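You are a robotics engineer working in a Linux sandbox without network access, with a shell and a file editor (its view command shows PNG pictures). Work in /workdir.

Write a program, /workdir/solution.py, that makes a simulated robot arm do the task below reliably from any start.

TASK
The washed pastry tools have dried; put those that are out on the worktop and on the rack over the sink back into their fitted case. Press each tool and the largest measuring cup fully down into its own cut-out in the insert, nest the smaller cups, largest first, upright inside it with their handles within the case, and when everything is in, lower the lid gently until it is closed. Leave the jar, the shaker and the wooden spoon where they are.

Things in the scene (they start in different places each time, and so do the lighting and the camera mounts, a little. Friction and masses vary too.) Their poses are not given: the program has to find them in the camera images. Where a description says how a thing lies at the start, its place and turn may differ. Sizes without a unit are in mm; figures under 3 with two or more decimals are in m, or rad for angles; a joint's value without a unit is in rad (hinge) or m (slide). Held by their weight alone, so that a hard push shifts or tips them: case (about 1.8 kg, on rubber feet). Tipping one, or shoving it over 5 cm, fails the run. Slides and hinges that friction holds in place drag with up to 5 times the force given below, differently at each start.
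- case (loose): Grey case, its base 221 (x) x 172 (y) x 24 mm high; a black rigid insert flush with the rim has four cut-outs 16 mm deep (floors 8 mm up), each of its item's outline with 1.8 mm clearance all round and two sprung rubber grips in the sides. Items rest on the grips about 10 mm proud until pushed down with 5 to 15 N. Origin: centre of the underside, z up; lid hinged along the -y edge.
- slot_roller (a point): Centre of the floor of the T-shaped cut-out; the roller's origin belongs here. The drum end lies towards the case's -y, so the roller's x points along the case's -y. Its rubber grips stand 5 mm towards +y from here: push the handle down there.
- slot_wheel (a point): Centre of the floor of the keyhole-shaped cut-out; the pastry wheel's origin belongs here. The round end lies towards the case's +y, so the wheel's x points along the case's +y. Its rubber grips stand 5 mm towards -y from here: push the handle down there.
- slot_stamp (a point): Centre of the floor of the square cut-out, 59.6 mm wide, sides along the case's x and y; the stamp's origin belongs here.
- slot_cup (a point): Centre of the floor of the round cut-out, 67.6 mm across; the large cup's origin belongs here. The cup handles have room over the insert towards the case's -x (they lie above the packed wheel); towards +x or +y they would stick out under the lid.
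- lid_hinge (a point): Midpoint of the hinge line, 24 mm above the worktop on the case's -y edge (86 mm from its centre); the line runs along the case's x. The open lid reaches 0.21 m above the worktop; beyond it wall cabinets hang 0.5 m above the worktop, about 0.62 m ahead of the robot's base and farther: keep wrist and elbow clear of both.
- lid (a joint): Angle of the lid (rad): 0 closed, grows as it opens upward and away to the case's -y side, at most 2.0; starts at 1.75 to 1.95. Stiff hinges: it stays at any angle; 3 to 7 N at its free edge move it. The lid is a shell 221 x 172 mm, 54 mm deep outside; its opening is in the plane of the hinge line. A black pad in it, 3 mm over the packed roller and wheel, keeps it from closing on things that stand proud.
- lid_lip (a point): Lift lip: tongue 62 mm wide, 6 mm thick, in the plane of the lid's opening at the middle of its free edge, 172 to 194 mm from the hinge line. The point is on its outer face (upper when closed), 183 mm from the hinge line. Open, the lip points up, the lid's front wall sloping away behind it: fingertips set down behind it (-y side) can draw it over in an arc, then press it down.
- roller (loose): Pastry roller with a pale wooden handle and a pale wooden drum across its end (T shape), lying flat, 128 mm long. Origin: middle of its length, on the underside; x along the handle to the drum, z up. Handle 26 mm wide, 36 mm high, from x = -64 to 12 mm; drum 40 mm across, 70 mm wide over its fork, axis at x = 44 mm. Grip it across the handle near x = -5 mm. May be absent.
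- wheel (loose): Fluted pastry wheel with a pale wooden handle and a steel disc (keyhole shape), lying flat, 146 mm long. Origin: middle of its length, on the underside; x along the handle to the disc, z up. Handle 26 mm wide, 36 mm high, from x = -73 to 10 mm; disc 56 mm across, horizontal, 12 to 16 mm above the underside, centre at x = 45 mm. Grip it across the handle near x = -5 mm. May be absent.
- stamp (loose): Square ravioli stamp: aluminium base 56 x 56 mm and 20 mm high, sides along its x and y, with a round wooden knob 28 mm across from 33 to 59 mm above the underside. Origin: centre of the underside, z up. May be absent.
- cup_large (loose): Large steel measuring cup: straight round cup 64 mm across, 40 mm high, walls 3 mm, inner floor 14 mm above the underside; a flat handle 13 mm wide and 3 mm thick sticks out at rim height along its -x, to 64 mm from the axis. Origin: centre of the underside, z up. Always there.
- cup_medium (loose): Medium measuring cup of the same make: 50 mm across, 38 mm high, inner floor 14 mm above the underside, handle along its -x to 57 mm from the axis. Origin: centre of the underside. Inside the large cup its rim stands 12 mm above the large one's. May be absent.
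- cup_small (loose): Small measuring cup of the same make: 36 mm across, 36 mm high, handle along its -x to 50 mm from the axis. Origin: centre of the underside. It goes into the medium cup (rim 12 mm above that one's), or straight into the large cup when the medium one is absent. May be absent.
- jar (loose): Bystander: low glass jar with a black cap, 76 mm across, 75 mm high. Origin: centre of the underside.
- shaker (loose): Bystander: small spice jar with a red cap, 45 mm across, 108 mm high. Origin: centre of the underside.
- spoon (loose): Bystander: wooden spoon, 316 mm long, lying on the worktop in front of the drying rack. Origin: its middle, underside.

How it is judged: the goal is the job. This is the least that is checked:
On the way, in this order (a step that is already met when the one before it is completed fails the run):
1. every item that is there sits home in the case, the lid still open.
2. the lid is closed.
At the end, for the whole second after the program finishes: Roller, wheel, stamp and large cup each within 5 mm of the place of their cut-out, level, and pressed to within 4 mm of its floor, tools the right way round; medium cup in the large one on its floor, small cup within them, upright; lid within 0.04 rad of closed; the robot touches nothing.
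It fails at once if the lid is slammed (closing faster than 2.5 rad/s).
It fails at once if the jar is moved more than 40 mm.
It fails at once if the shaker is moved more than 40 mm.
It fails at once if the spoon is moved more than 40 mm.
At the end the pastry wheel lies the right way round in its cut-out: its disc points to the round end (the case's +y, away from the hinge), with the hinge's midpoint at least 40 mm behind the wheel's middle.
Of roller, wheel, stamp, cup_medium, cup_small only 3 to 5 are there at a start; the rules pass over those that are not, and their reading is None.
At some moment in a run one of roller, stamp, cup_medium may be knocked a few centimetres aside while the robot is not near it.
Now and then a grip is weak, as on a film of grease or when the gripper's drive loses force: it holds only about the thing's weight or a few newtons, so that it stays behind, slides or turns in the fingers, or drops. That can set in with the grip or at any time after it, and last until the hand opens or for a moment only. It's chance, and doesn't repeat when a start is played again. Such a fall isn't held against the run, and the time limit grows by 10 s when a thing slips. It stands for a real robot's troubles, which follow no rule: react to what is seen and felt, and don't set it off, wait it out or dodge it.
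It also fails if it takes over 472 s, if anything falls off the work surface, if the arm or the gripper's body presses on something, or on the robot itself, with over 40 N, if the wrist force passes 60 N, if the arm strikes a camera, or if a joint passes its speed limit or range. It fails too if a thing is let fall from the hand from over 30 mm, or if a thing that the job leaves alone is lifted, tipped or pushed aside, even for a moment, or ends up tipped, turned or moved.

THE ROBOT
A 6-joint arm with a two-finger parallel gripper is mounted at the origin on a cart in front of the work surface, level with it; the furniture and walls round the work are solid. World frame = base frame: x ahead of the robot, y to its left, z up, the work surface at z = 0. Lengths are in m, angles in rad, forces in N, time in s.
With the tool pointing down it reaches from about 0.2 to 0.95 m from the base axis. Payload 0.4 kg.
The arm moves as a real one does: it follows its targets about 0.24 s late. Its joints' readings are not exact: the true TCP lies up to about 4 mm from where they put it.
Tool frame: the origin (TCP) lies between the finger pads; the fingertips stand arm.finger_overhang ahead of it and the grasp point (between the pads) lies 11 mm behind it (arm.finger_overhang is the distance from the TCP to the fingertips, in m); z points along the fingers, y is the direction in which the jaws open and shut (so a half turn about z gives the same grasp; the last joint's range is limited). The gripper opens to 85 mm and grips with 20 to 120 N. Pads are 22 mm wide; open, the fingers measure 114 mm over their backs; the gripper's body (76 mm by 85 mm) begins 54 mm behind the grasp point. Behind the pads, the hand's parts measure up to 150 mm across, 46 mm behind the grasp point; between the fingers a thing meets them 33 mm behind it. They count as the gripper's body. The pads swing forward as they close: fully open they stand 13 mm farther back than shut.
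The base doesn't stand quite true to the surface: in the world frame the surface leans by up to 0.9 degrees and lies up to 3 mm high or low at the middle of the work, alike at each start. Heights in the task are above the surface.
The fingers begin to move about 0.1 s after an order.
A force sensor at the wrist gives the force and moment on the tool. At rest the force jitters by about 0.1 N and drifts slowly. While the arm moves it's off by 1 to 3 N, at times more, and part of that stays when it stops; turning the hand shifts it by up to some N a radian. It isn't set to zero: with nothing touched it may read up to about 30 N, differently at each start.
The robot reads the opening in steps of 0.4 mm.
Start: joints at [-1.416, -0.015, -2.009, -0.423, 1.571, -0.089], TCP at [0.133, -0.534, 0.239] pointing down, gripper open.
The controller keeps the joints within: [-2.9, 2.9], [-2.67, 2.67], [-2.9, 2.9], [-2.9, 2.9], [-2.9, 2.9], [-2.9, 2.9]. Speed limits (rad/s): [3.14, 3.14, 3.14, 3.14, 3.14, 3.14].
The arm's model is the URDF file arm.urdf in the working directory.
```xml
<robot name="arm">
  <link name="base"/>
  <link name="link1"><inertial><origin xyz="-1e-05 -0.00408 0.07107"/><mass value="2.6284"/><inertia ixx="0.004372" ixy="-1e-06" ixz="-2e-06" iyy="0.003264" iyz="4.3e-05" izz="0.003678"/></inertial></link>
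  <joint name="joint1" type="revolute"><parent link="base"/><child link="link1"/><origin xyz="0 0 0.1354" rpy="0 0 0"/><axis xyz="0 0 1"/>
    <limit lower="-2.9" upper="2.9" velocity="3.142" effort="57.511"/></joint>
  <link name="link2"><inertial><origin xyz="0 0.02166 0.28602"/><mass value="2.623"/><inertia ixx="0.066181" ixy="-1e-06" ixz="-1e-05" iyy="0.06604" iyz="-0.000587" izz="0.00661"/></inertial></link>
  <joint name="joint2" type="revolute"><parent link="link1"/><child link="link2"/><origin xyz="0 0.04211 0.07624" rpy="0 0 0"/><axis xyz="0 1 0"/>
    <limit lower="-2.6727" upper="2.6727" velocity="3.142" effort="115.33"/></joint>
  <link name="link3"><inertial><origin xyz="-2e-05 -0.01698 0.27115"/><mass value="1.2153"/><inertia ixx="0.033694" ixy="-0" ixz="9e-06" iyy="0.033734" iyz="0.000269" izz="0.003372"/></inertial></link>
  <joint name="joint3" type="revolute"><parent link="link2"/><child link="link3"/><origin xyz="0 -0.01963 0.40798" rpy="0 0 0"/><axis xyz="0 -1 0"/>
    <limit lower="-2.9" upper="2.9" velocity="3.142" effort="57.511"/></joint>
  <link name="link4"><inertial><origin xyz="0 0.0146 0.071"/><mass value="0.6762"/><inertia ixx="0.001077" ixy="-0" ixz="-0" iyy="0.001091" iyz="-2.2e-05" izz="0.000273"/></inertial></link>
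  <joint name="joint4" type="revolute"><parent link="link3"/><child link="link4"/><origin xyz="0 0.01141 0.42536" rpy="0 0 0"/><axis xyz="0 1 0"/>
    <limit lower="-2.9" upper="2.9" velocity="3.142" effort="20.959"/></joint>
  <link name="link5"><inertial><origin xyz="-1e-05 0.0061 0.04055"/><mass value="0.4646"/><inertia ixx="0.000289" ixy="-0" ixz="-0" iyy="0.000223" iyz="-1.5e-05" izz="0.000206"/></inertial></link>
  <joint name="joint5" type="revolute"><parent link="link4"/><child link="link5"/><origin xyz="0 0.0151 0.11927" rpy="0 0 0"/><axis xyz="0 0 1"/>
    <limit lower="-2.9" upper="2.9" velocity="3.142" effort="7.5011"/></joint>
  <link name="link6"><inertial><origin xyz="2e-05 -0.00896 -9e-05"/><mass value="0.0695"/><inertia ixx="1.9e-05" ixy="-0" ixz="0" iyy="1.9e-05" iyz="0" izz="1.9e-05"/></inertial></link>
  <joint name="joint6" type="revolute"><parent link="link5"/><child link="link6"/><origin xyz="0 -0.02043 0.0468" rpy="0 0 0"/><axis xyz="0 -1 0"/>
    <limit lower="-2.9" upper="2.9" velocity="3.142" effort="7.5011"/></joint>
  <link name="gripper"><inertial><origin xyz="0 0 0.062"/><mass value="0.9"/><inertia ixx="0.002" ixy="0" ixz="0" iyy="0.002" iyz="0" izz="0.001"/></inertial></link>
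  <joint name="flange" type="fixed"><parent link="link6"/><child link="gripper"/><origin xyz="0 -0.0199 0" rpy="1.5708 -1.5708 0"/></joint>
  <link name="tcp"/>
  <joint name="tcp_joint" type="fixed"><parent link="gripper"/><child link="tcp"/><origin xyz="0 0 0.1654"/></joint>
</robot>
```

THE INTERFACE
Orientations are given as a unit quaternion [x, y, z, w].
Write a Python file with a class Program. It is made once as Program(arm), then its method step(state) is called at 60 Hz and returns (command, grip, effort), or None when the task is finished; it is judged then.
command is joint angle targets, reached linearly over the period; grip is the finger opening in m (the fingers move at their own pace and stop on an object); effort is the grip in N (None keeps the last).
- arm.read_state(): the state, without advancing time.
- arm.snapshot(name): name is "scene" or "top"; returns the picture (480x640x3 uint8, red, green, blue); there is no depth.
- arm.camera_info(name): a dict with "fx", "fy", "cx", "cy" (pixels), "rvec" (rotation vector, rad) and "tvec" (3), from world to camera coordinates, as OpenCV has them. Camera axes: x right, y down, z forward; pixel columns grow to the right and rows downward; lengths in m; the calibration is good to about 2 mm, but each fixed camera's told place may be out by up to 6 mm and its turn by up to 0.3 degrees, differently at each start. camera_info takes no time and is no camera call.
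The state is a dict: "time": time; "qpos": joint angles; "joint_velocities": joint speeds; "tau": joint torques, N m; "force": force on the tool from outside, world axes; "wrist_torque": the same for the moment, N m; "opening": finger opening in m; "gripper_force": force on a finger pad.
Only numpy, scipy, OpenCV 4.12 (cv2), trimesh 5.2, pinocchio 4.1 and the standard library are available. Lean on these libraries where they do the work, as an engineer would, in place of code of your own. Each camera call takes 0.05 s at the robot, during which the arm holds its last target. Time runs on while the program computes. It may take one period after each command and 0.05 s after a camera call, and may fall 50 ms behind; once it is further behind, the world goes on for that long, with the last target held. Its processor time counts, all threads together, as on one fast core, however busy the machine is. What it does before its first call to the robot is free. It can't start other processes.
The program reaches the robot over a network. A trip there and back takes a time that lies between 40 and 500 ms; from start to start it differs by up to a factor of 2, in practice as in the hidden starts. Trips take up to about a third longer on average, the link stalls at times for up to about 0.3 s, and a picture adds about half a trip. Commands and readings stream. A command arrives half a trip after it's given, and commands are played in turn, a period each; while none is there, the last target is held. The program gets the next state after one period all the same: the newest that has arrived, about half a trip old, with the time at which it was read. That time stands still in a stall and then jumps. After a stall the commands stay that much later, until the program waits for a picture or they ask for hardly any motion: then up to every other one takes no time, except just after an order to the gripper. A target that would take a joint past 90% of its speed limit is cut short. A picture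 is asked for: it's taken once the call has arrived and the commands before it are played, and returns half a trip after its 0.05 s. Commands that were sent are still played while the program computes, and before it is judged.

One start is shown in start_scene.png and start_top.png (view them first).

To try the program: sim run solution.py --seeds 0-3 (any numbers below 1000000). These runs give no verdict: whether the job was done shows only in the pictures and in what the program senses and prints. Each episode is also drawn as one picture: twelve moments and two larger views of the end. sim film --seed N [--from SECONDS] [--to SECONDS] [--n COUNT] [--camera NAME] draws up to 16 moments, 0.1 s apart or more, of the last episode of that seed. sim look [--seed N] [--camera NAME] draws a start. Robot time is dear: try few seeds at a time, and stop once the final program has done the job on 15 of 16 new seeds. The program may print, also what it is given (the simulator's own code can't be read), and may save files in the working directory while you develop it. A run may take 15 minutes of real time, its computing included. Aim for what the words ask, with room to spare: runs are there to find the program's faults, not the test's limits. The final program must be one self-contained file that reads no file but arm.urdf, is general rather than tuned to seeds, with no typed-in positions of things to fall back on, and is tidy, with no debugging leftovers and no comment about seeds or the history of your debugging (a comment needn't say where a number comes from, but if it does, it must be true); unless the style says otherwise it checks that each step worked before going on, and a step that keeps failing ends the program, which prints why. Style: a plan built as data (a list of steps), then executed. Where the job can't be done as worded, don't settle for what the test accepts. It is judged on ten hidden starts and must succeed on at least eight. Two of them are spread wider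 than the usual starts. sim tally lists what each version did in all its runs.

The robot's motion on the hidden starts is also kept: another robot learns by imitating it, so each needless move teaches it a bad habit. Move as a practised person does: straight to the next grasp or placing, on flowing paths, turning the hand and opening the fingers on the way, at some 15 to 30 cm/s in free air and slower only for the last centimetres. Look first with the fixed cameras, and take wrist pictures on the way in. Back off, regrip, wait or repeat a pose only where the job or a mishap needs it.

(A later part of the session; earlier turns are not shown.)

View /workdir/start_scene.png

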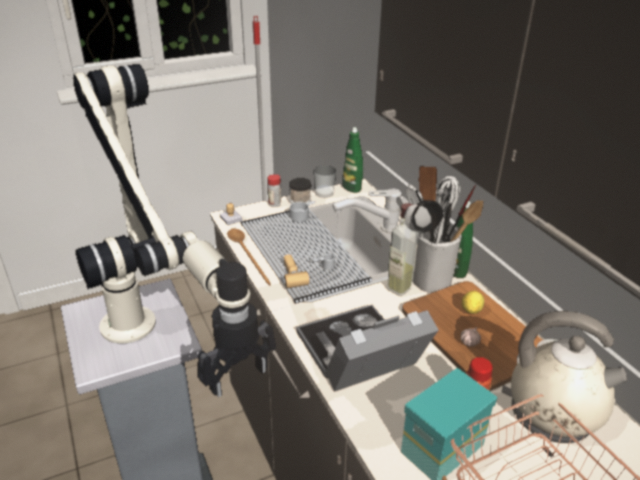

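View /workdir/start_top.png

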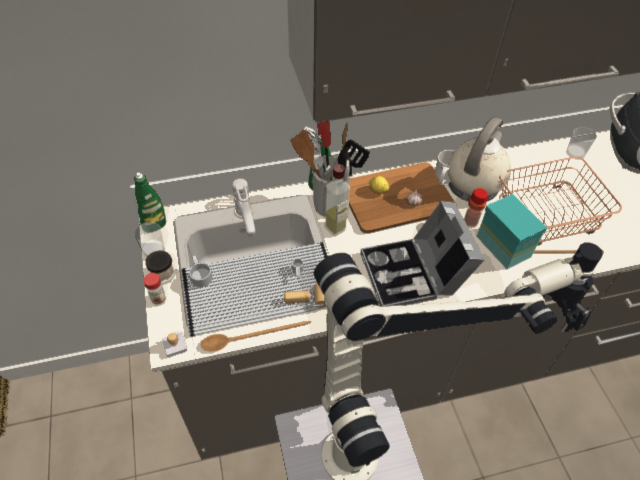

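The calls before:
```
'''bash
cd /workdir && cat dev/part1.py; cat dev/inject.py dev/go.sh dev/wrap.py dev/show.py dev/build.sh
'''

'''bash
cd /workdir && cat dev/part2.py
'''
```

```text
"""Pack the pastry tools into their fitted case and close its lid.

Things are found by drawing simple models of them and fitting the drawings to the pictures of the
two fixed cameras. The robot's own wrist is fitted in the same way, and a Kalman filter joins all
sightings and touches, so the errors of the cameras and of the arm are estimated along with the
places of the things. The job is a list of steps, made after the first look; each step checks its
result, and a mishap puts recovery steps at the head of the list.

Poses are in the table frame: the robot's base frame, levelled so that the worktop is z = 0.
Models are written in mm, everything else in m, rad, N and s.
"""
import copy
from collections import Counter
from dataclasses import dataclass
from typing import NamedTuple

import cv2
import numpy as np
import pinocchio as pin
from scipy import ndimage
from scipy.linalg import block_diag

cv2.setNumThreads(1)

MM = 1e-3
RATE = 60
UP = np.array([0.0, 0.0, 1.0])


# ------------------------------------------------------------------------------------ geometry

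def pose(position=(0, 0, 0), yaw=0.0, pitch=0.0, roll=0.0):
    T = np.eye(4)
    T[:3, :3] = pin.rpy.rpyToMatrix(float(roll), float(pitch), float(yaw))
    T[:3, 3] = position
    return T


def apply(T, points):
    return np.asarray(points) @ T[:3, :3].T + T[:3, 3]


def wrap(angle, period=2 * np.pi):
    return (angle + period / 2) % period - period / 2


class Mesh:
    """Quadrilaterals with a colour and an opacity, drawn in their order: later ones cover earlier ones."""

    def __init__(self, quads, colours):
        self.quads, self.colours = quads, colours

    def __add__(self, other):
        return Mesh(np.vstack([self.quads, other.quads]), np.vstack([self.colours, other.colours]))

    def at(self, T):
        return Mesh(apply(T, self.quads), self.colours)

    def moved(self, x=0, y=0, z=0, **turn):
        return self.at(pose(np.array([x, y, z]) * MM, **turn))

    def normals(self):
        return np.cross(self.quads[:, 2] - self.quads[:, 0], self.quads[:, 3] - self.quads[:, 1])

    def shadow(self, light, height, colour, radius=1.0):
        """Its shadow on a level disc round the z axis; `light` points to the lamp and has z = 1."""
        quads = self.quads[self.normals() @ light > 0]
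        quads = quads - np.maximum(quads[..., 2:] - height, 0) * light
        quads[..., :2] /= np.maximum(np.linalg.norm(quads[..., :2], axis=2, keepdims=True) / radius, 1)
        quads[..., 2] = height
        return Mesh(quads, np.tile(colour, (len(quads), 1)))


def circle(radius=1.0, gap=0.0):
    angles = np.linspace(gap, 2 * np.pi - gap, 20, endpoint=gap > 0)
    return radius * np.c_[np.cos(angles), np.sin(angles)]


def rectangle(half_x, half_y):
    return np.array([(1, -1), (1, 1), (-1, 1), (-1, -1)]) * (half_x, half_y)


def loft(outline, profile, colour):
    """Sweep an anticlockwise outline through a profile of (scale, z) pairs."""
    outline = np.asarray(outline, float)
    rings = np.array([np.c_[outline * scale, np.full(len(outline), z)] for scale, z in profile]) * MM
    ahead = np.roll(rings, -1, axis=1)
    quads = np.stack([rings[:-1], ahead[:-1], ahead[1:], rings[1:]], axis=2).reshape(-1, 4, 3)
    return Mesh(quads, np.tile((*colour, 255.0), (len(quads), 1)))


def prism(outline, low, high, colour):
    return loft(outline, [(0, low), (1, low), (1, high), (0, high)], colour)


def cylinder(radius, low, high, colour):
    return prism(circle(radius), low, high, colour)


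def box(xs, ys, zs, colour):
    return prism(rectangle(np.ptp(xs) / 2, np.ptp(ys) / 2), *zs, colour).moved(np.mean(xs), np.mean(ys))


# -------------------------------------------------------------------------------------- models

BLACK, GREY, STEEL, WHITE = (42, 42, 45), (135, 135, 135), (195, 195, 195), (215, 215, 215)
WOOD, CREAM, RED = (232, 177, 119), (250, 245, 225), (215, 70, 70)
RACK_GREY = 155  # the rack's mean brightness in the light that gives the colours above

WORK_AREA = np.array([(0.36, -0.48), (0.67, 0.45)])  # the part of the worktop that is searched
SPOUT = np.array([0.647, 0.123])  # the end of the tap, a fixture that overhangs the rack
RACK_HEIGHT = 0.015
FLOOR_HEIGHT, RIM_HEIGHT = 0.008, 0.024  # of the cut-outs
CUP_FLOOR = 0.014
HINGE = np.array([0, -0.086, 0.024])


def handle_mesh(start, end):
    section = [(18, -7), (18, 7), (11, 13), (-11, 13), (-18, 7), (-18, -7), (-11, -13), (11, -13)]
    profile = [(0, start), (0.8, start), (1, start + 3), (1, end - 3), (0.8, end), (0, end)]
    return loft(section, profile, WOOD).moved(z=18, pitch=np.pi / 2)


@dataclass(frozen=True)
class Item:
    body: Mesh
    width: float  # between the pads
    height: float  # of the part that is gripped
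    hold: tuple  # where the fingertips go, in the item's frame
    slot: tuple  # x and y of its place in the case's frame
    discs: tuple  # (x, y, radius) of discs that cover its footprint, in mm
    slot_yaw: float = 0.0
    symmetry: float = 2 * np.pi
    plate: Mesh = None  # a level part under the body, which the body shades
    handle: Mesh = None  # of a cup
    steel: np.ndarray = None  # points on a thin, flat steel part that shows which way the item lies

    def drawn(self, T, light, with_handle=True):
        """The item standing at pose T, with its shadows."""
        light = T[:3, :3].T @ light
        mesh = self.body + self.handle if self.handle and with_handle else self.body
        if self.plate:
            radius, _, height = self.plate.quads.max((0, 1))
            mesh = self.plate + mesh.shadow(light, height, (100, 100, 100, 255), radius) + mesh
        return (mesh.shadow(light, 0, (0, 0, 0, 30)) + mesh).at(T)

    def whole(self):
        first, *others = filter(None, (self.plate, self.body, self.handle))
        return sum(others, first)


def cup(radius, height, hold):
    inner = radius - 2.5
    return Item(loft(circle(), [(inner, height), (inner, 14)], STEEL)
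                + loft(circle(), [(radius, 0), (radius, height), (inner, height)], STEEL),
                width=2 * radius * MM, height=height * MM, hold=(0, 0, hold * MM), slot=(0.0639, 0.0419),
                discs=((0, 0, radius), (-radius - 9, 0, 8), (-radius - 25, 0, 8)),
                plate=loft(circle(), [(inner, 14), (0, 14)], STEEL),
                handle=box((-radius - 30, -radius), (-6, 6), (height - 3, height), STEEL),
                steel=np.array([(-radius - x, y, height) for x in range(2, 28, 2) for y in (-3, 0, 3)]) * MM)


# In the order of packing: the cups come last, as their handles lie over the wheel.
ITEMS = {
    "wheel": Item(cylinder(27, 12, 16, STEEL).moved(45) + box((10, 50), (-6, 6), (16, 20), STEEL)
                  + handle_mesh(-73, 10),
                  width=0.026, height=0.036, hold=(-0.005, 0, 0.020), slot=(-0.0048, 0.0), slot_yaw=np.pi / 2,
                  discs=((45, 0, 28), (0, 0, 14), (-20, 0, 14), (-40, 0, 14), (-60, 0, 15)),
                  steel=np.array([(45 - x, y, 16) for r in (12, 17, 22) for x, y in circle(r, gap=0.9)]) * MM),
    "roller": Item(box((18, 21), (-35, 35), (19, 21), STEEL) + box((12, 18), (-6, 6), (19, 21), STEEL)
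                   + handle_mesh(-64, 12) + cylinder(20, -31, 31, WOOD).moved(44, 0, 20, roll=np.pi / 2),
                   width=0.026, height=0.036, hold=(-0.005, 0, 0.020), slot=(-0.0614, -0.0094), slot_yaw=-np.pi / 2,
                   discs=((43, 16, 23), (43, -16, 23), (5, 0, 14), (-15, 0, 14), (-33, 0, 14), (-51, 0, 15))),
    "stamp": Item(loft(circle(), [(9, 20), (10, 31), (13.4, 41), (13, 53.5), (10, 59), (0, 59)], WOOD),
                  width=0.028, height=0.059, hold=(0, 0, 0.035), slot=(0.0638, -0.0273), symmetry=np.pi / 2,
                  discs=((0, 0, 36),), plate=box((-28, 28), (-28, 28), (0, 20), WHITE)),
    "cup_large": cup(32, 40, hold=23),
    "cup_medium": cup(25, 38, hold=27),
    "cup_small": cup(18, 36, hold=25),
}
MAY_BE_KNOCKED = {"roller", "stamp", "cup_medium"}
# The standing bystanders: (body, cap, radius, height).
BYSTANDERS = [(cylinder(22, 0, 88, STEEL), cylinder(22.5, 88, 108, RED), 0.023, 0.108),
              (cylinder(37, 0, 60, STEEL), cylinder(38, 60, 75, BLACK), 0.038, 0.075)]


def tray_mesh():
    """The case's base with its empty cut-outs."""
    def cut_out(name, outline, centre=0):
        hole = loft(outline, [(1, 24), (0, 24)], WHITE) + loft(outline, [(1, 24), (1, 8)], BLACK)
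        return hole.moved(centre).at(pose((*ITEMS[name].slot, 0), ITEMS[name].slot_yaw))

    tee = np.array([(21.8, 36.8), (-22.4, 36.8), (-22.4, 14.8), (-109.8, 14.8)])
    keyhole = np.vstack([-circle(29.8, gap=0.52), (-119.8, 14.8), (-119.8, -14.8)])
    return (box((-110.5, 110.5), (-86, 86), (0, 24), GREY)
            + loft(rectangle(104, 79.5), [(1, 24), (0, 24)], BLACK)
            + cut_out("cup_large", circle(33.8)) + cut_out("stamp", rectangle(29.8, 29.8))
            + cut_out("wheel", keyhole, 45) + cut_out("roller", np.vstack([tee, tee[::-1] * (1, -1)]), 44))


TRAY = tray_mesh()
LID = (box((-110.5, 110.5), (0, 172), (0, 54), GREY) + box((-31, 31), (172, 194), (0, 6), GREY)
       + box((-82, -58), (172, 174), (-4, 26), STEEL) + box((58, 82), (172, 174), (-4, 26), STEEL))


def wrist_meshes():
    """The wrist in the frame of joint 5, ordered for a view from behind and for one from ahead."""
    motor = (cylinder(36.8, -85, -42, BLACK) + cylinder(22.5, -42, -20.5, STEEL)
             + cylinder(23.6, -20.5, -5.5, BLACK) + cylinder(26.5, -5.5, 4, CREAM)
             + cylinder(23.6, 4, 47, BLACK)).moved(z=46.8, roll=-np.pi / 2)
    neck = cylinder(24.4, 4.2, 22.6, CREAM) + box((-2.7, 2.7), (22, 48), (9, 26), BLACK)
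    seal = cylinder(24.8, -0.5, 4.2, BLACK)
    tube = cylinder(28.6, -85, -0.5, CREAM)
    tail = box((-7.6, 7.6), (-21.5, 21.5), (-105, -85), CREAM)
    return motor + neck + seal + tube + tail, tail + tube + seal + neck + motor


WRIST_FROM_BEHIND, WRIST_FROM_AHEAD = wrist_meshes()


def tip_reach(opening):
    """How far the fingertips stand ahead of the TCP; they swing back as the hand opens."""
    return np.sqrt(0.0575**2 - (opening / 2 - 0.0057)**2) - 0.0492


def finger_mesh(opening):
    """The lower part of the finger on the +y side, with its tip at z = 0."""
    finger = (box((-11, 11), (0, 7), (0, 37.5), BLACK) + box((-7.5, 7.5), (7, 13), (16, 45), BLACK)
              + box((-14, 14), (2, 26), (42, 56), BLACK))
    return finger.moved(y=opening / 2 / MM)


# -------------------------------------------------------------------------------------- vision

CAMERA_BLUR = {"top": 0.55, "scene": 1.1}  # pixels
SMOOTH = 1.25  # pictures and drawings are compared at this blur


class Camera:
    def __init__(self, name, info):
        self.name = name
        self.focal = np.array([info["fx"], info["fy"]])
        self.middle = np.array([info["cx"], info["cy"]])
        self.rotation = cv2.Rodrigues(np.asarray(info["rvec"], float))[0]
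        self.position = -self.rotation.T @ np.asarray(info["tvec"], float)

    def corrected(self, base, error):
        camera = copy.copy(self)
        camera.position = apply(base, self.position + error[:3])
        camera.rotation = pin.exp3(error[3:]) @ self.rotation @ base[:3, :3].T
        return camera

    def project(self, points):
        local = (points - self.position) @ self.rotation.T
        return local[..., :2] / local[..., 2:] * self.focal + self.middle

    def point_at(self, pixel, height):
        ray = self.rotation.T @ np.r_[(pixel - self.middle) / self.focal, 1]
        return self.position + ray * (height - self.position[2]) / ray[2]


def tones(image):
    """Brightness and warmth of colour, each in units of a clear difference."""
    luma = image @ np.float32([0.3, 0.4, 0.3])
    warmth = (image[..., 0] - image[..., 2]) / (luma + 30)
    return np.dstack([luma / 12, warmth / 0.07])


def correlation(a, b):
    return float(np.vdot(a, b) / (np.linalg.norm(a) * np.linalg.norm(b) + 1e-6))


def features(image):
    """Local contrast of the tones, which depends little on the lighting."""
    detail = tones(image)
    detail -= cv2.GaussianBlur(detail, (0, 0), 2.0)
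    return detail / np.sqrt(cv2.GaussianBlur(detail**2, (0, 0), 2.0) + 1) * np.float32([1, 2])


def backdrop(patch, cover, grow):
    """The patch with the covered pixels, and `grow` more round them, filled in from outside."""
    disc = cv2.getStructuringElement(cv2.MORPH_ELLIPSE, (2 * grow + 1,) * 2)
    free = 1 - cv2.dilate(np.float32(cover > 0.2), disc)[..., None]
    known = np.dstack([patch * free, free])
    spread = cv2.GaussianBlur(known, (0, 0), 1 + grow / 2) + 1e-5 * known.mean((0, 1))
    return patch * free + (1 - free) * spread[..., :3] / spread[..., 3:]


class Fit(NamedTuple):
    score: float  # correlation of drawing and picture; 0 if the model is mostly hidden
    evidence: float  # how much of the picture the drawing explains
    shift: np.ndarray  # pixels from where the model was expected
    values: np.ndarray


class View:
    """One picture, and ways to compare models with it."""

    def __init__(self, picture, camera, light, exposure):
        self.camera, self.light, self.exposure = camera, light, exposure
        self.luma = cv2.cvtColor(picture, cv2.COLOR_RGB2GRAY).astype(np.float32)
        extra_blur = np.sqrt(SMOOTH**2 - CAMERA_BLUR[camera.name]**2)
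        self.image = cv2.GaussianBlur(picture.astype(np.float32), (0, 0), extra_blur)
        self.hidden = np.zeros(self.luma.shape, np.uint8)

    def hide(self, start, end, radius):
        """Leave out of all fits what lies behind a rod."""
        ends = np.rint(self.camera.project(np.array([start, end]))).astype(int).tolist()
        width = 2 * radius * self.camera.focal[0] / np.linalg.norm(start - self.camera.position)
        cv2.line(self.hidden, *ends, 1, int(width) + 4)

    def claim(self, mesh):
        """Leave out of all fits what the mesh already explains."""
        (column, row), (width, height) = window = self.window(mesh.quads, 3)
        self.hidden[row:row + height, column:column + width] |= self.draw(mesh, *window)[1][..., 0] > 0.4

    def window(self, points, margin):
        pixels = self.camera.project(points).reshape(-1, 2)
        corner = np.floor(pixels.min(0)).astype(int) - margin
        return corner, np.ceil(pixels.max(0)).astype(int) + margin + 1 - corner

    def cut(self, corner, size, layer=None):
        columns, rows = (np.arange(start, start + count) for start, count in zip(corner, size))
        layer = self.image if layer is None else layer
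        return layer.take(rows, axis=0, mode="clip").take(columns, axis=1, mode="clip")

    def brightness(self, points):
        pixels = self.camera.project(points)
        return ndimage.map_coordinates(self.luma, [pixels[..., 1], pixels[..., 0]], order=1)

    def draw(self, mesh, corner, size):
        """Shaded colours and coverage of the mesh in a window, drawn four times as fine."""
        normals = mesh.normals()
        facing = np.einsum("ij,ij->i", normals, self.camera.position - mesh.quads[:, 0]) > 0
        normals = normals[facing] / np.linalg.norm(normals[facing], axis=1, keepdims=True)
        lamp = self.light / np.linalg.norm(self.light)
        lit = 0.67 + 0.27 * np.maximum(normals[:, 2:], 0) + np.maximum(normals @ lamp, 0)[:, None]
        shades = mesh.colours[facing]
        shades[:, :3] *= self.exposure * lit / (0.94 + abs(lamp[2]))
        pixels = (self.camera.project(mesh.quads[facing]) - corner + 0.5) * 4 - 0.5
        canvas = np.zeros((size[1] * 4, size[0] * 4, 4), np.uint8)
        for quad, shade in zip(np.rint(pixels * 16).astype(np.int32), shades.tolist()):
            cv2.fillConvexPoly(canvas, quad, shade, cv2.LINE_8, 4)
        for _ in range(2):
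            canvas = cv2.resize(canvas, None, fx=0.5, fy=0.5, interpolation=cv2.INTER_AREA)
        layer = cv2.GaussianBlur(canvas.astype(np.float32), (0, 0), SMOOTH)
        return layer[..., :3], layer[..., 3:] / 255

    def search(self, meshes, origin, area, count):
        """The best places for meshes drawn at `origin`, within the picture of the points `area`.

        Gives (score, index of the mesh, pixel of its origin) for each.
        """
        corner, size = self.window(np.vstack([mesh.quads for mesh in meshes]), 5)
        start, span = self.window(area, 0)
        centre = self.camera.project(origin)
        offset = start - centre.astype(int)
        region = self.cut(corner + offset, size + span)
        seen = features(region)
        energy = np.sum(seen**2, axis=2) + 0.05
        scores, evidence = [], []
        for mesh in meshes:
            colour, cover = self.draw(mesh, corner, size)
            mask = np.float32(cover > 0.03)
            template = features(colour + (1 - cover) * (RACK_GREY * self.exposure)) * mask
            evidence.append(cv2.matchTemplate(seen, template / np.linalg.norm(template), cv2.TM_CCORR))
            scores.append(evidence[-1] / np.sqrt(cv2.matchTemplate(energy, mask, cv2.TM_CCORR)))
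        which = np.argmax(evidence, axis=0)
        best = np.take_along_axis(np.array(scores), which[None], axis=0)[0]
        peaks = np.argwhere(best == ndimage.maximum_filter(best, 9))
        peaks = sorted(peaks, key=lambda peak: -best[tuple(peak)])[:count]
        return [(best[row, column], which[row, column], centre + offset + (column, row))
                for row, column in peaks]

    def nearest_match(self, mesh, reach):
        """The shift, in whole pixels up to `reach`, that suits the mesh best."""
        corner, size = self.window(mesh.quads, 5)
        colour, cover = self.draw(mesh, corner, size)
        template = features(colour + (1 - cover) * backdrop(self.cut(corner, size), cover, 3))
        seen = features(self.cut(corner - reach, size + 2 * reach))
        scores = cv2.matchTemplate(seen, template * (cover > 0.03), cv2.TM_CCORR)
        return np.array(cv2.minMaxLoc(scores)[3], float) - reach

    def fit(self, shape, values=(), steps=(), reach=0, rounds=3):
        """Fit the mesh `shape(*values)` by a shift and its values (robust Gauss-Newton).

        `steps` are changes of the values that move the outline by about a pixel.
        """
        mesh = shape(*values)
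        x = np.r_[self.nearest_match(mesh, reach) if reach else (0.0, 0.0), values]
        steps = np.r_[0.7, 0.7, steps]
        corner, size = self.window(mesh.quads, 6)
        corner = corner + x[:2].astype(int)
        patch = self.cut(corner, size)
        seen, visible = features(patch), self.cut(corner, size, self.hidden) == 0

        def drawn(x):
            colour, cover = self.draw(shape(*x[2:]), corner - x[:2], size)
            return features(colour + (1 - cover) * behind)[mask].ravel()

        for rounds_left in range(rounds, -1, -1):
            colour, cover = self.draw(shape(*x[2:]), corner - x[:2], size)
            behind, mask = backdrop(patch, cover, 1), (cover[..., 0] > 0.03) & visible
            if mask.sum() < 0.5 * np.sum(cover > 0.03):
                return Fit(0.0, 0.0, x[:2], x[2:])
            model, target = features(colour + (1 - cover) * behind)[mask].ravel(), seen[mask].ravel()
            if rounds_left:
                jacobian = np.array([(drawn(x + d) - drawn(x - d)) / 2 for d in np.diag(steps)])
                error = target / max(model @ target / (model @ model), 0.5) - model
                weighted = jacobian / (1 + (error / 0.6)**2)
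                move = np.linalg.solve(weighted @ jacobian.T + np.eye(len(x)), weighted @ error)
                x = x + np.clip(1.3 * move, -2, 2) * steps
        empty = tones(behind)
        expected, found = (np.tanh((tones(image) - empty)[mask] / 5) for image in (colour + (1 - cover) * behind, patch))
        edges, areas = correlation(model, target), correlation(expected, found)
        evidence = float(0.5 * edges * np.linalg.norm(target) + areas * np.linalg.norm(found))
        return Fit((edges + areas) / 2, evidence, x[:2], x[2:])


# ---------------------------------------------------------------------------------- estimation

class Kinematics:
    """The hand frame is the tool frame turned over, so that it is upright when the tool points down."""
    TURNED_OVER = pose(roll=np.pi)

    def __init__(self):
        self.model = pin.buildModelFromUrdf("arm.urdf")
        self.data = self.model.createData()
        self.tcp = self.model.getFrameId("tcp")

    def hand(self, q):
        pin.framesForwardKinematics(self.model, self.data, q)
        return self.data.oMf[self.tcp].homogeneous @ self.TURNED_OVER

    def joint(self, q, number):
        pin.forwardKinematics(self.model, self.data, q)
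        return self.data.oMi[number].homogeneous

    def jacobian(self, q):
        return pin.computeFrameJacobian(self.model, self.data, q, self.tcp, pin.LOCAL_WORLD_ALIGNED)

    def solve(self, target, q):
        for _ in range(30):
            T = self.hand(q)
            error = np.r_[target[:3, 3] - T[:3, 3], pin.log3(target[:3, :3] @ T[:3, :3].T)]
            if error @ error < 1e-12:
                break
            change = np.linalg.solve(self.jacobian(q), error)
            q = q + change * min(1, 0.3 / np.abs(change).max())
        return q


class Filter:
    """Extended Kalman filter over named blocks of unknowns."""

    def __init__(self):
        self.blocks, self.x, self.P = {}, np.zeros(0), np.zeros((0, 0))

    def __getitem__(self, name):
        return self.x[self.blocks[name]].copy()

    def assume(self, name, value, sigma):
        """Start a block afresh, with no ties to the others."""
        if name not in self.blocks:
            self.blocks[name] = slice(len(self.x), len(self.x) + len(value))
            self.x, self.P = np.r_[self.x, value], block_diag(self.P, np.eye(len(value)))
        block = self.blocks[name]
        self.x[block] = value
        self.P[block] = self.P[:, block] = 0
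        self.loosen(name, sigma)

    def loosen(self, name, sigma):
        block = self.blocks[name]
        self.P[block, block] += np.eye(block.stop - block.start) * np.square(sigma)

    def observe(self, predict, measured, sigma):
        """Take in that `predict()`, which reads this filter, was measured; outliers count for less."""
        x, expected, columns = self.x, predict(), []
        for nudge in np.eye(len(x)) * 1e-5:
            self.x = x + nudge
            columns.append((predict() - expected) / 1e-5)
        H, surprise = np.array(columns).T, measured - expected
        S = H @ self.P @ H.T + np.eye(len(surprise)) * np.square(sigma)
        S *= max(1, surprise @ np.linalg.solve(S, surprise) / 16)
        gain = self.P @ H.T @ np.linalg.inv(S)
        self.x, self.P = x + gain @ surprise, self.P - gain @ S @ gain.T


class Mishap(Exception):
    """A step did not have its effect; `recovery` are the steps to take before it is tried anew."""

    def __init__(self, reason, *recovery):
        super().__init__(reason)
        self.recovery = recovery


_os=Job.over_slot
def _o(s,name,*a,**k): return shifted(_os(s,name,*a,**k),{'wheel':(0,.004,0),'roller':(-.004,0,0),'stamp':(.009 if 'st' not in _done else 0,0,0),'cup_large':(.002,-.0035,0)}.get(name,(0,0,0)))
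Job.over_slot=_o
_done=set(); _ht=World.has_tilted
def _h(s,name,*a):
    if name=='cup_small' and name not in _done: _done.add(name); return True
    return _ht(s,name,*a)
World.has_tilted=_h
_ph=Job.push_home
def _p(s,n):
    if n=='stamp': _done.add('st')
    return _ph(s,n)
Job.push_home=_p
_cl=Job.close_lid
def _c(s,n):
    if 'lid' not in _done: _done.add('lid'); s.world.lid_angle-=0.45
    return _cl(s,n)
Job.close_lid=_c
_gl=Job.grip_lost
def _g(s):
    if s.held.name=='cup_medium' and 'drop' not in _done and s.robot.target()[1]<0.12: _done.add('drop'); s.robot.opening=0.06
    return _gl(s)
Job.grip_lost=_g
cd /workdir; sim run ${3:-dev/sol_dev.py} --seeds $1 | grep -v -e drawn -e printed | sed 's/peaks.*limit)://'; python3 dev/peaks.py $2


import pickle as _pk, time as _tm, traceback as _tb
np.set_printoptions(precision=3, suppress=True, linewidth=200)
_L = dict(log=[], shots=[], ev=[])
def dbg(*a, level=1):
    t = _L['log'][-1]['time'] if _L['log'] else 0
    _L['ev'].append((t, len(_L['log']), a))
    if level < 2: print('%.1f' % t, *[round(float(x), 3) if isinstance(x, (float, np.floating)) else x for x in a])
class _Arm:
    def __init__(s, a): s.a = a
    def __getattr__(s, n): return getattr(s.a, n)
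    def snapshot(s, n):
        im = s.a.snapshot(n); w = s.p.robot.world
        _L['shots'].append(dict(n=n, im=im, st=s.a.read_state(), k=len(_L['log']), step=[e[2][1:] for e in _L['ev'] if e[2][0]=='step'][-1],
            belief=copy.deepcopy(w.belief.__dict__), world=copy.deepcopy({k: v for k, v in w.__dict__.items() if k not in ('belief','kinematics','cameras','dbg','fd','lastfit','o')})))
        return im
_P = Program
class Program(_P):
    def __init__(s, arm):
        a = _Arm(arm); a.p = s; _P.__init__(s, a); s.f = 'data/r_%d%03d.pkl' % (int(_tm.time() * 10), __import__('random').SystemRandom().randrange(1000)); s.n = dict(log=0, shots=0, ev=0)
    def flush(s):
        with open(s.f, 'ab') as f: _pk.dump({**{k: _L[k][s.n[k]:] for k in s.n}, 'cam': {n: s.arm.camera_info(n) for n in ('top', 'scene')}}, f)
        s.n = {k: len(_L[k]) for k in s.n}
    def step(s, st):
        if not _L['log']: print(s.f)
        try: r = _P.step(s, st)
        except Exception: print(_tb.format_exc()); r = None
        if r is not None:
            R = s.robot; _L['log'].append(dict(st, cmd=r[0], grip=r[1], tgt=R.target(), pos=R.position()))
        if r is None or len(_L['log']) % 10 == 0: s.flush()
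        return r
import sys; sys.path.insert(0,'dev')
from u import *
a=sys.argv[1]; d=load(int(a) if len(a)<5 else glob.glob('data/r_*%s.pkl'%a)[0]); L=d['log']
if sys.argv[2]=='ev':
    for e in d['ev']: print('%.1f'%e[0],e[1],*e[2])
elif sys.argv[2]=='shots':
    S=d['shots'][int(sys.argv[3]):int(sys.argv[4])]
    t=[(crop(s['im'],130,130,490,370,1.6) if s['n']=='top' else crop(s['im'],190,190,460,370,32/15)) for s in S]
    for x,s in zip(t,S): cv2.putText(x,'%.1f %s'%(s['st']['time'],s['step']),(5,15),0,.5,(255,0,0))
    t+=[t[0]*0]*(-len(t)%3); save('a',np.vstack([np.hstack(t[i:i+3]) for i in range(0,len(t),3)]))
else:
    t0,t1=map(float,sys.argv[2:4]); X=[l for l in L if t0<=l['time']<=t1]
    for l in X[::int(sys.argv[4])]: print('%.2f'%l['time'],'tgt',l['tgt'][:3]*1e3,'pos',l['pos']*1e3,'F',(l['force']-X[0]['force']).round(1),'M',l['wrist_torque']-X[0]['wrist_torque'],'%.1f %.0f'%(l['opening']*1e3,l['gripper_force']))
cd /workdir
cat dev/part[123].py dev/wrap.py > dev/sol_dev.py
cat dev/part[123].py | grep -v '#D$' > solution.py
```

```text
class Sighting(NamedTuple):
    score: float
    evidence: float
    name: str
    position: np.ndarray
    yaw: float


class World:
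    """What is known of the cameras, the arm's errors, the case and the loose items."""

    def __init__(self, camera_infos, kinematics):
        self.kinematics = kinematics
        self.cameras = {name: Camera(name, info) for name, info in camera_infos.items()}
        self.belief = Filter()
        for name in self.cameras:
            self.belief.assume(name, np.zeros(6), [0.0035] * 3 + [0.003] * 3)
        self.belief.assume("joints", np.zeros(6), 0.003)
        self.belief.assume("base", np.zeros(3), [0.002, 0.007, 0.007])
        self.light = UP
        self.exposure = dict.fromkeys(self.cameras, 1.0)
        self.bystanders = []  # (x, y, radius, height)
        self.yaws = {}  # of the items that lie about
        self.packed = {}  # poses in the case frame
        self.scores = {}  # of each item in each camera when it was measured
        self.case_yaw = self.lid_angle = self.rack = self.held_turn = None

    def base(self):
        height, pitch, roll = self.belief["base"]
        T = pose(pitch=pitch, roll=roll)
        T[2, 3] = height - T[2, :2] @ WORK_AREA.mean(0)
        return T

    def camera(self, name):
        return self.cameras[name].corrected(self.base(), self.belief[name])

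    def hand(self, q):
        return self.base() @ self.kinematics.hand(q + self.belief["joints"])

    def joint(self, q, number):
        return self.base() @ self.kinematics.joint(q + self.belief["joints"], number)

    def joints_for(self, hand, q):
        errors = self.belief["joints"]
        return self.kinematics.solve(np.linalg.solve(self.base(), hand), q + errors) - errors

    def case(self):
        return pose(self.belief["case"], self.case_yaw)

    def item(self, name):
        return pose(self.belief[name], self.yaws[name])

    def view(self, name, picture):
        return View(picture, self.camera(name), self.light, self.exposure[name])

    def hide_known(self, view):
        """Leave the packed items, and what stands in front of the work, out of the fits."""
        for name, T in self.packed.items():
            view.claim(ITEMS[name].drawn(self.case() @ T, self.light))
        if view.camera.name == "scene":
            view.claim(LID.at(self.case() @ pose(HINGE, roll=self.lid_angle)))
        else:
            for x, y, radius, height in self.bystanders:
                view.hide(np.array([x, y, 0.07]), np.array([x, y, height]), radius)

    def hide_arm(self, view, q):
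        shoulder, elbow, forearm, wrist = (self.joint(q, number) for number in (2, 3, 4, 6))
        view.hide(shoulder[:3, 3], apply(shoulder, (0, 0, 0.4)), 0.04)
        view.hide(apply(elbow, (0, -0.01, 0)), apply(elbow, (0, 0.085, 0)), 0.058)
        view.hide(apply(elbow, (0, -0.025, 0)), apply(forearm, (0, -0.03, 0)), 0.03)
        view.hide(apply(forearm, (0, -0.06, 0)), forearm[:3, 3], 0.032)
        view.hide(apply(forearm, (0, 0.015, 0)), apply(forearm, (0, 0.015, 0.19)), 0.034)
        view.hide(wrist[:3, 3], apply(self.hand(q), (0, 0, 0.04)), 0.055)

    def sight(self, view, mark, sigma, shape, *args, least=0.55, **options):
        """Fit a model, and if it fits, tell the filter where the point `mark()` on it appears."""
        name = view.camera.name
        view.camera = self.camera(name)
        fit = view.fit(shape, *args, **options)
        self.lastfit=fit #D
        if fit.score > least:
            pixel = view.camera.project(mark()) + fit.shift
            self.belief.observe(lambda: self.camera(name).project(mark()), pixel, sigma)
            view.camera = self.camera(name)
        return fit

    def sight_wrist(self, view, q, reach=2):
        T = self.joint(q, 5)
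        ahead = (view.camera.position - T[:3, 3]) @ T[:3, 2] > 0
        mesh = (WRIST_FROM_AHEAD if ahead else WRIST_FROM_BEHIND).at(T)
        self.sight(view, lambda: apply(self.joint(q, 5), (0, 0, 0.02)), 0.2, lambda: mesh, reach=reach)
        dbg('wrist',view.camera.name,self.lastfit.score,self.lastfit.shift,level=2) #D

    @staticmethod
    def candidates(view, shape, yaws, area, height, count, strips=1):
        """Likely (score, position, yaw) of the mesh `shape(pose)` in an area, searched strip by strip."""
        (near, right), (far, left) = area
        edges = np.linspace(right, left, strips + 1)
        found = []
        for ys in zip(edges, edges[1:]):
            strip = np.array([(x, y, height) for x in (near, far) for y in ys])
            middle = strip.mean(0)
            meshes = [shape(pose(middle, yaw)) for yaw in yaws]
            for score, index, pixel in view.search(meshes, middle, strip, count + 5):
                position = view.camera.point_at(pixel, height)
                if np.all(np.abs(position - middle) < np.ptp(strip, axis=0) / 2 + 0.005):
                    found.append((score, position, yaws[index]))
        return sorted(found, key=lambda candidate: -candidate[0])[:count]

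    def find_case(self, top, scene):
        found = self.candidates(top, TRAY.at, np.arange(-0.7, 0.71, 0.1), WORK_AREA, 0.0, 1, strips=2)
        if not found or found[0][0] < 0.4:
            raise Mishap("the case is not to be seen")
        _, position, self.case_yaw = found[0]
        self.belief.assume("case", position, [0.05, 0.05, 0.0003])
        self.sight_case(top, reach=4, rounds=5)
        self.sight_lid(scene, np.arange(1.7, 2.01, 0.06))

    def sight_lid(self, scene, angles):
        def opened(angle):
            return (TRAY + LID.at(pose(HINGE, roll=angle))).at(self.case())

        angle = max(angles, key=lambda a: scene.fit(opened, [a], reach=6, rounds=0).score)
        fit = self.sight(scene, lambda: apply(self.case(), (0, -0.06, 0.1)), 0.25, opened, [angle], [0.015], reach=6)
        self.lid_angle = fit.values[0]

    def sight_case(self, top, **options):
        fit = self.sight(top, lambda: self.belief["case"], 0.15, lambda yaw: TRAY.at(pose(self.belief["case"], yaw)),
                         [self.case_yaw], [0.02], least=0.7, **options)
        dbg('case',fit.score,fit.shift,fit.values[0]-self.case_yaw,level=2) #D
        if fit.score > 0.7:
            self.case_yaw = fit.values[0]

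    def area_beside_case(self):
        (near, _), far_left = WORK_AREA
        return (near, self.belief["case"][1] + 0.1), far_left

    def item_area(self):
        (near, _), far_left = WORK_AREA
        return (near, self.rack[0][1] - 0.06), far_left

    def case_area(self):
        x, y, _ = self.belief["case"]
        return (x - 0.12, y - 0.08), (x + 0.12, self.rack[0][1])

    def find_rack(self, top, scene):
        """The rack is the striped rectangle beside the case; its brightness tells the exposure."""
        axes = [np.arange(low, high, 0.002) for low, high in zip(*self.area_beside_case())]
        grid = np.stack(np.meshgrid(*axes, [RACK_HEIGHT], indexing="ij"), axis=-1)[:, :, 0]
        ripple = np.abs(np.gradient(top.brightness(grid), axis=0))
        spans = []
        for across in (1, 0):
            profile = ndimage.median_filter(ripple.mean(across), 15)
            runs, _ = ndimage.label(profile > 0.6 * np.percentile(profile, 70))
            spans.append(np.flatnonzero(runs == 1 + np.argmax(np.bincount(runs)[1:])))
        rack = grid[np.ix_(*spans)]
        self.rack = rack[0, 0, :2] - 0.005, rack[-1, -1, :2] + 0.005
        for view in (top, scene):
            grey = np.median(ndimage.uniform_filter(view.brightness(rack), 10))
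            view.exposure = self.exposure[view.camera.name] = float(grey) / RACK_GREY

    def find_bystanders(self, top):
        self.bystanders = []
        for body, cap, radius, height in BYSTANDERS:
            found = self.candidates(top, (body + cap).at, [0.0], self.area_beside_case(), 0.0, 1, strips=3)
            self.bystanders += [(*position[:2], radius, height) for score, position, _ in found if score > 0.5]

    def ground(self, camera, pixel):
        """The point on the case, the rack or the worktop that is seen at a pixel."""
        on_case, on_rack = camera.point_at(pixel, RIM_HEIGHT), camera.point_at(pixel, RACK_HEIGHT)
        if np.all(np.abs(apply(np.linalg.inv(self.case()), on_case)[:2]) < (0.11, 0.086)):
            return on_case
        if np.all(self.rack[0] < on_rack[:2]) and np.all(on_rack[:2] < self.rack[1]):
            return on_rack
        return camera.point_at(pixel, 0.0)

    def find_light(self, top, scene):
        """Find where the light comes from by the shading and the shadows of the large cup."""
        item = ITEMS["cup_large"]

        def shine(light):
            self.light = top.light = scene.light = light

        def trial(position, light):
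            shine(light)
            return self.judge("cup_large", position, self.handle_yaw(item, position, (top, scene)), top, scene), light

        def merit(light):
            shine(light)
            return top.fit(lambda: item.drawn(pose(best.position, best.yaw), light), rounds=0).score

        compass = [np.array([np.cos(a), np.sin(a), 0]) for a in np.arange(8) * np.pi / 4]
        guesses = []
        for light in [UP] + [UP + slant * direction for slant in (0.45, 1.0) for direction in compass]:
            shine(light)
            guesses += [(score, position, light) for score, position, _ in self.candidates(
                top, lambda T: item.drawn(T, light, with_handle=False), [0.0], self.rack, RACK_HEIGHT, 1, strips=2)]
        guesses = sorted(guesses, key=lambda guess: -guess[0])[:5]
        best, light = max((trial(*guess[1:]) for guess in guesses), key=lambda result: result[0].score)
        for step in (0.25, 0.15, 0.08):
            best, light = trial(best.position, max([light] + [light + step * way for way in compass], key=merit))

    @staticmethod
    def steel_misfit(item, T, view):
        """How far the item's flat steel part is from looking even, and brighter than the rack."""
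        ratio = view.brightness(apply(T, item.steel)) / (RACK_GREY * view.exposure)
        return np.mean(np.abs(ratio / np.clip(ratio.mean(), 1.2, 1.5) - 1))

    def handle_yaw(self, item, position, views, *guesses):
        """The turn of a cup, from where its handle shows."""
        def misfit(yaw):
            return sum(self.steel_misfit(item, pose(position, yaw), view) for view in views)

        def merit(yaw):
            mesh = item.drawn(pose(position, yaw), self.light)
            return sum(view.fit(lambda: mesh, rounds=0).score for view in views) - 0.3 * misfit(yaw)

        yaws = np.arange(0, 2 * np.pi, np.pi / 30)
        misfits = np.array([misfit(yaw) for yaw in yaws])
        dips = yaws[misfits == ndimage.minimum_filter(misfits, 5, mode="wrap")]
        return max([*sorted(dips, key=misfit)[:4], *guesses], key=merit)

    def judge(self, name, position, yaw, top, scene):
        """Score a candidate in both pictures."""
        item = ITEMS[name]
        fit = top.fit(lambda turn: item.drawn(pose(position, turn), self.light), [yaw], [0.08], rounds=2)
        place, yaw = self.ground(top.camera, top.camera.project(position) + fit.shift), fit.values[0]
        check = scene.fit(lambda: item.drawn(pose(place, yaw), self.light), reach=2, rounds=1)
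        evidence = fit.evidence + check.evidence
        if item.steel is not None:
            evidence -= 15 * sum(self.steel_misfit(item, pose(place, yaw), view) for view in (top, scene))
        return Sighting(0.6 * fit.score + 0.4 * (check.score or 0.8 * fit.score), evidence, name, place, yaw)

    def find_items(self, names, area, top, scene, certain):
        """Look for the named items all over an area; the best matches claim their places first.

        A poorer match will do for the items that are `certain` to be there.
        """
        sightings = []
        for name in names:
            self.yaws.pop(name, None)
            item = ITEMS[name]
            step, strips = (np.pi / 6, 2) if item.handle else (np.pi / 12, 1)
            found = self.candidates(top, lambda T: item.drawn(T, self.light), np.arange(0, item.symmetry, step),
                                    area, RACK_HEIGHT, 5, strips)
            self.fd=getattr(self,'fd',{}); self.fd[name]=found #D
            sightings += [self.judge(name, position, yaw, top, scene)
                          for score, position, yaw in found if score > max(0.36, found[0][0] - 0.25)]
        self.dbg = [] #D
        for seen in sorted(sightings, key=lambda seen: -seen.evidence * seen.score):
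            name = seen.name
            if name in self.yaws or seen.score < 0.5 or gap(np.array([[*seen.position[:2], 0.008]]), self.footprints()) < 0:
                continue
            seen = self.judge(name, seen.position, seen.yaw, top, scene)
            self.dbg.append(seen) #D
            if seen.score > (0.65 if ITEMS[name].handle else 0.72) - 0.06 * (name in certain):
                self.belief.assume(name, seen.position, [0.005, 0.005, 0.0005])
                self.yaws[name] = seen.yaw
                self.measure(name, top, scene)
                for view in (top, scene):
                    view.claim(ITEMS[name].drawn(self.item(name), self.light))

    def measure(self, name, *views):
        """Refine the place and the turn of an item that has been found."""
        item = ITEMS[name]
        if item.handle:
            self.yaws[name] = self.handle_yaw(item, self.belief[name], views, self.yaws[name])
        fits = [self.sight(view, lambda: self.belief[name], 0.25,
                           lambda yaw: item.drawn(pose(self.belief[name], yaw), self.light),
                           [self.yaws[name]], [0.06], reach=1) for view in views]
        self.yaws[name] = np.average([fit.values[0] for fit in fits], weights=[fit.score**4 + 1e-6 for fit in fits])
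        self.scores[name] = {view.camera.name: fit.score for view, fit in zip(views, fits)}
        dbg('measured',name,self.belief[name]*1e3,[(round(f.score,2),round(float(f.values[0]),3)) for f in fits],level=2) #D

    def still_in_place(self, name, view):
        """Whether an item lies where it was measured; None if the picture cannot tell."""
        fit = view.fit(lambda: ITEMS[name].drawn(self.item(name), self.light), rounds=2)
        dbg('still',name,view.camera.name,fit.score,self.scores[name][view.camera.name],fit.shift,level=2) #D
        if fit.score == 0:
            return None
        return bool(fit.score > max(0.8 * self.scores[name][view.camera.name], 0.6) and np.hypot(*fit.shift) < 0.9)

    def take(self, name, q, turn):
        """The item is now between the pads, turned by `turn` in the hand frame."""
        def mismatch():
            point = apply(np.linalg.solve(self.hand(q), self.item(name)), ITEMS[name].hold)
            return (point - self.belief["held"])[::2]

        self.held_turn = turn
        self.belief.assume("held", np.zeros(3), [0.02, 0.0003, 0.02])
        self.belief.observe(mismatch, 0, 0.0005)
        dbg('held',self.belief['held']*1e3,apply(np.linalg.solve(self.hand(q), self.item(name)), ITEMS[name].hold)*1e3,level=2) #D

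    def held(self, name):
        """The pose of the held item in the hand frame."""
        return pose(self.belief["held"]) @ self.held_turn @ pose(-np.array(ITEMS[name].hold))

    def has_tilted(self, name, scene, q):
        """Whether the held item has clearly swung about the pads; if so its pose is updated."""
        item, hand = ITEMS[name], self.hand(q)
        fingers = [finger_mesh(item.width).at(hand @ pose(-tip_reach(item.width) * UP, yaw)) for yaw in (0, np.pi)]
        if hand[:3, 1] @ (scene.camera.position - hand[:3, 3]) > 0:
            fingers.reverse()
        scene.light = -UP  # under the hand, all that shows is in shade
        mesh, pivot = item.whole().at(self.held(name)), self.belief["held"] + 0.007 * UP

        def swing(tilt):
            return pose(pivot, pitch=tilt) @ pose(-pivot)

        def shape(tilt):
            return fingers[0] + mesh.at(hand @ swing(tilt)) + fingers[1]

        level = scene.fit(lambda: shape(0), reach=2, rounds=2)
        guess = max(np.arange(-4, 5) * 0.3, key=lambda tilt: scene.fit(shape, [tilt], reach=1, rounds=0).score)
        swung = scene.fit(shape, [guess], [0.06], reach=1, rounds=2)
        tilt = swung.values[0]
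        dbg('inhand',level.score,swung.score,tilt,level=1+(swung.score<level.score+.04)); self.o=(shape,level,swung) #D
        if swung.score < level.score + 0.07 or abs(tilt) < 0.25:
            return False
        self.belief.assume("held", apply(swing(tilt), self.belief["held"]), 0.003)
        self.held_turn = pose(pitch=tilt) @ self.held_turn
        return True

    def feel_home(self, name, q):
        """The held item has come to a stop on the floor of its cut-out."""
        def mismatch():
            origin = (self.hand(q) @ self.held(name))[:3, 3]
            return origin - apply(self.case(), (*ITEMS[name].slot, FLOOR_HEIGHT))

        dbg('home',apply(pose(yaw=-self.case_yaw),mismatch())*1e3,level=2) #D
        self.belief.observe(mismatch, 0, [0.002, 0.002, 0.0007])
        self.belief.loosen("case", [0.0007, 0.0007, 0])

    def free_spot(self, name, T):
        """The nearest place on the rack with room for an item that is now at pose T."""
        (_, right), (far, left) = self.rack
        yaw, others = np.arctan2(-T[0, 1], T[1, 1]), self.footprints()
        spots = [pose((x, y, RACK_HEIGHT), yaw)
                 for x in (far - 0.18, far - 0.14) for y in np.arange(right + 0.08, left - 0.07, 0.02)]
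        return max(spots, key=lambda spot: 20 * min(gap(footprint(name, spot), others), 0.04)
                   - np.linalg.norm(spot[:3, 3] - T[:3, 3]))

    def obstacles(self, but):
        """Upright cylinders (x, y, radius, bottom, top) that the hand must keep clear of."""
        cylinders = [(SPOUT[0] + 0.012 + dx, SPOUT[1], 0.013, 0.12, 0.16) for dx in np.arange(0, 0.1, 0.015)]
        cylinders += [(x, y, radius, 0, height) for x, y, radius, height in self.bystanders]
        poses = {name: self.case() @ T for name, T in self.packed.items()}
        poses.update({name: self.item(name) for name in self.yaws if name != but})
        for name, T in poses.items():
            cylinders += [(*disc, 0, T[2, 3] + ITEMS[name].height) for disc in footprint(name, T)]
        lid = apply(self.case(), [(x, -0.115, 0) for x in np.linspace(-0.1, 0.1, 9)])
        cylinders += [(x, y, 0.02, 0, 0.21) for x, y, _ in lid]
        return np.array(cylinders)

    def footprints(self):
        discs = [footprint(name, self.item(name)) for name in self.yaws]
        return np.vstack([np.zeros((0, 3)), *discs])


def footprint(name, T):
    discs = np.array(ITEMS[name].discs) * MM
    return np.c_[apply(T, discs * (1, 1, 0))[:, :2], discs[:, 2]]


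def gap(discs, others):
    """The least distance between two sets of discs (x, y, radius)."""
    distances = np.linalg.norm(discs[:, None, :2] - others[:, :2], axis=2)
    return np.min(distances - discs[:, 2:] - others[:, 2], initial=1.0)
```

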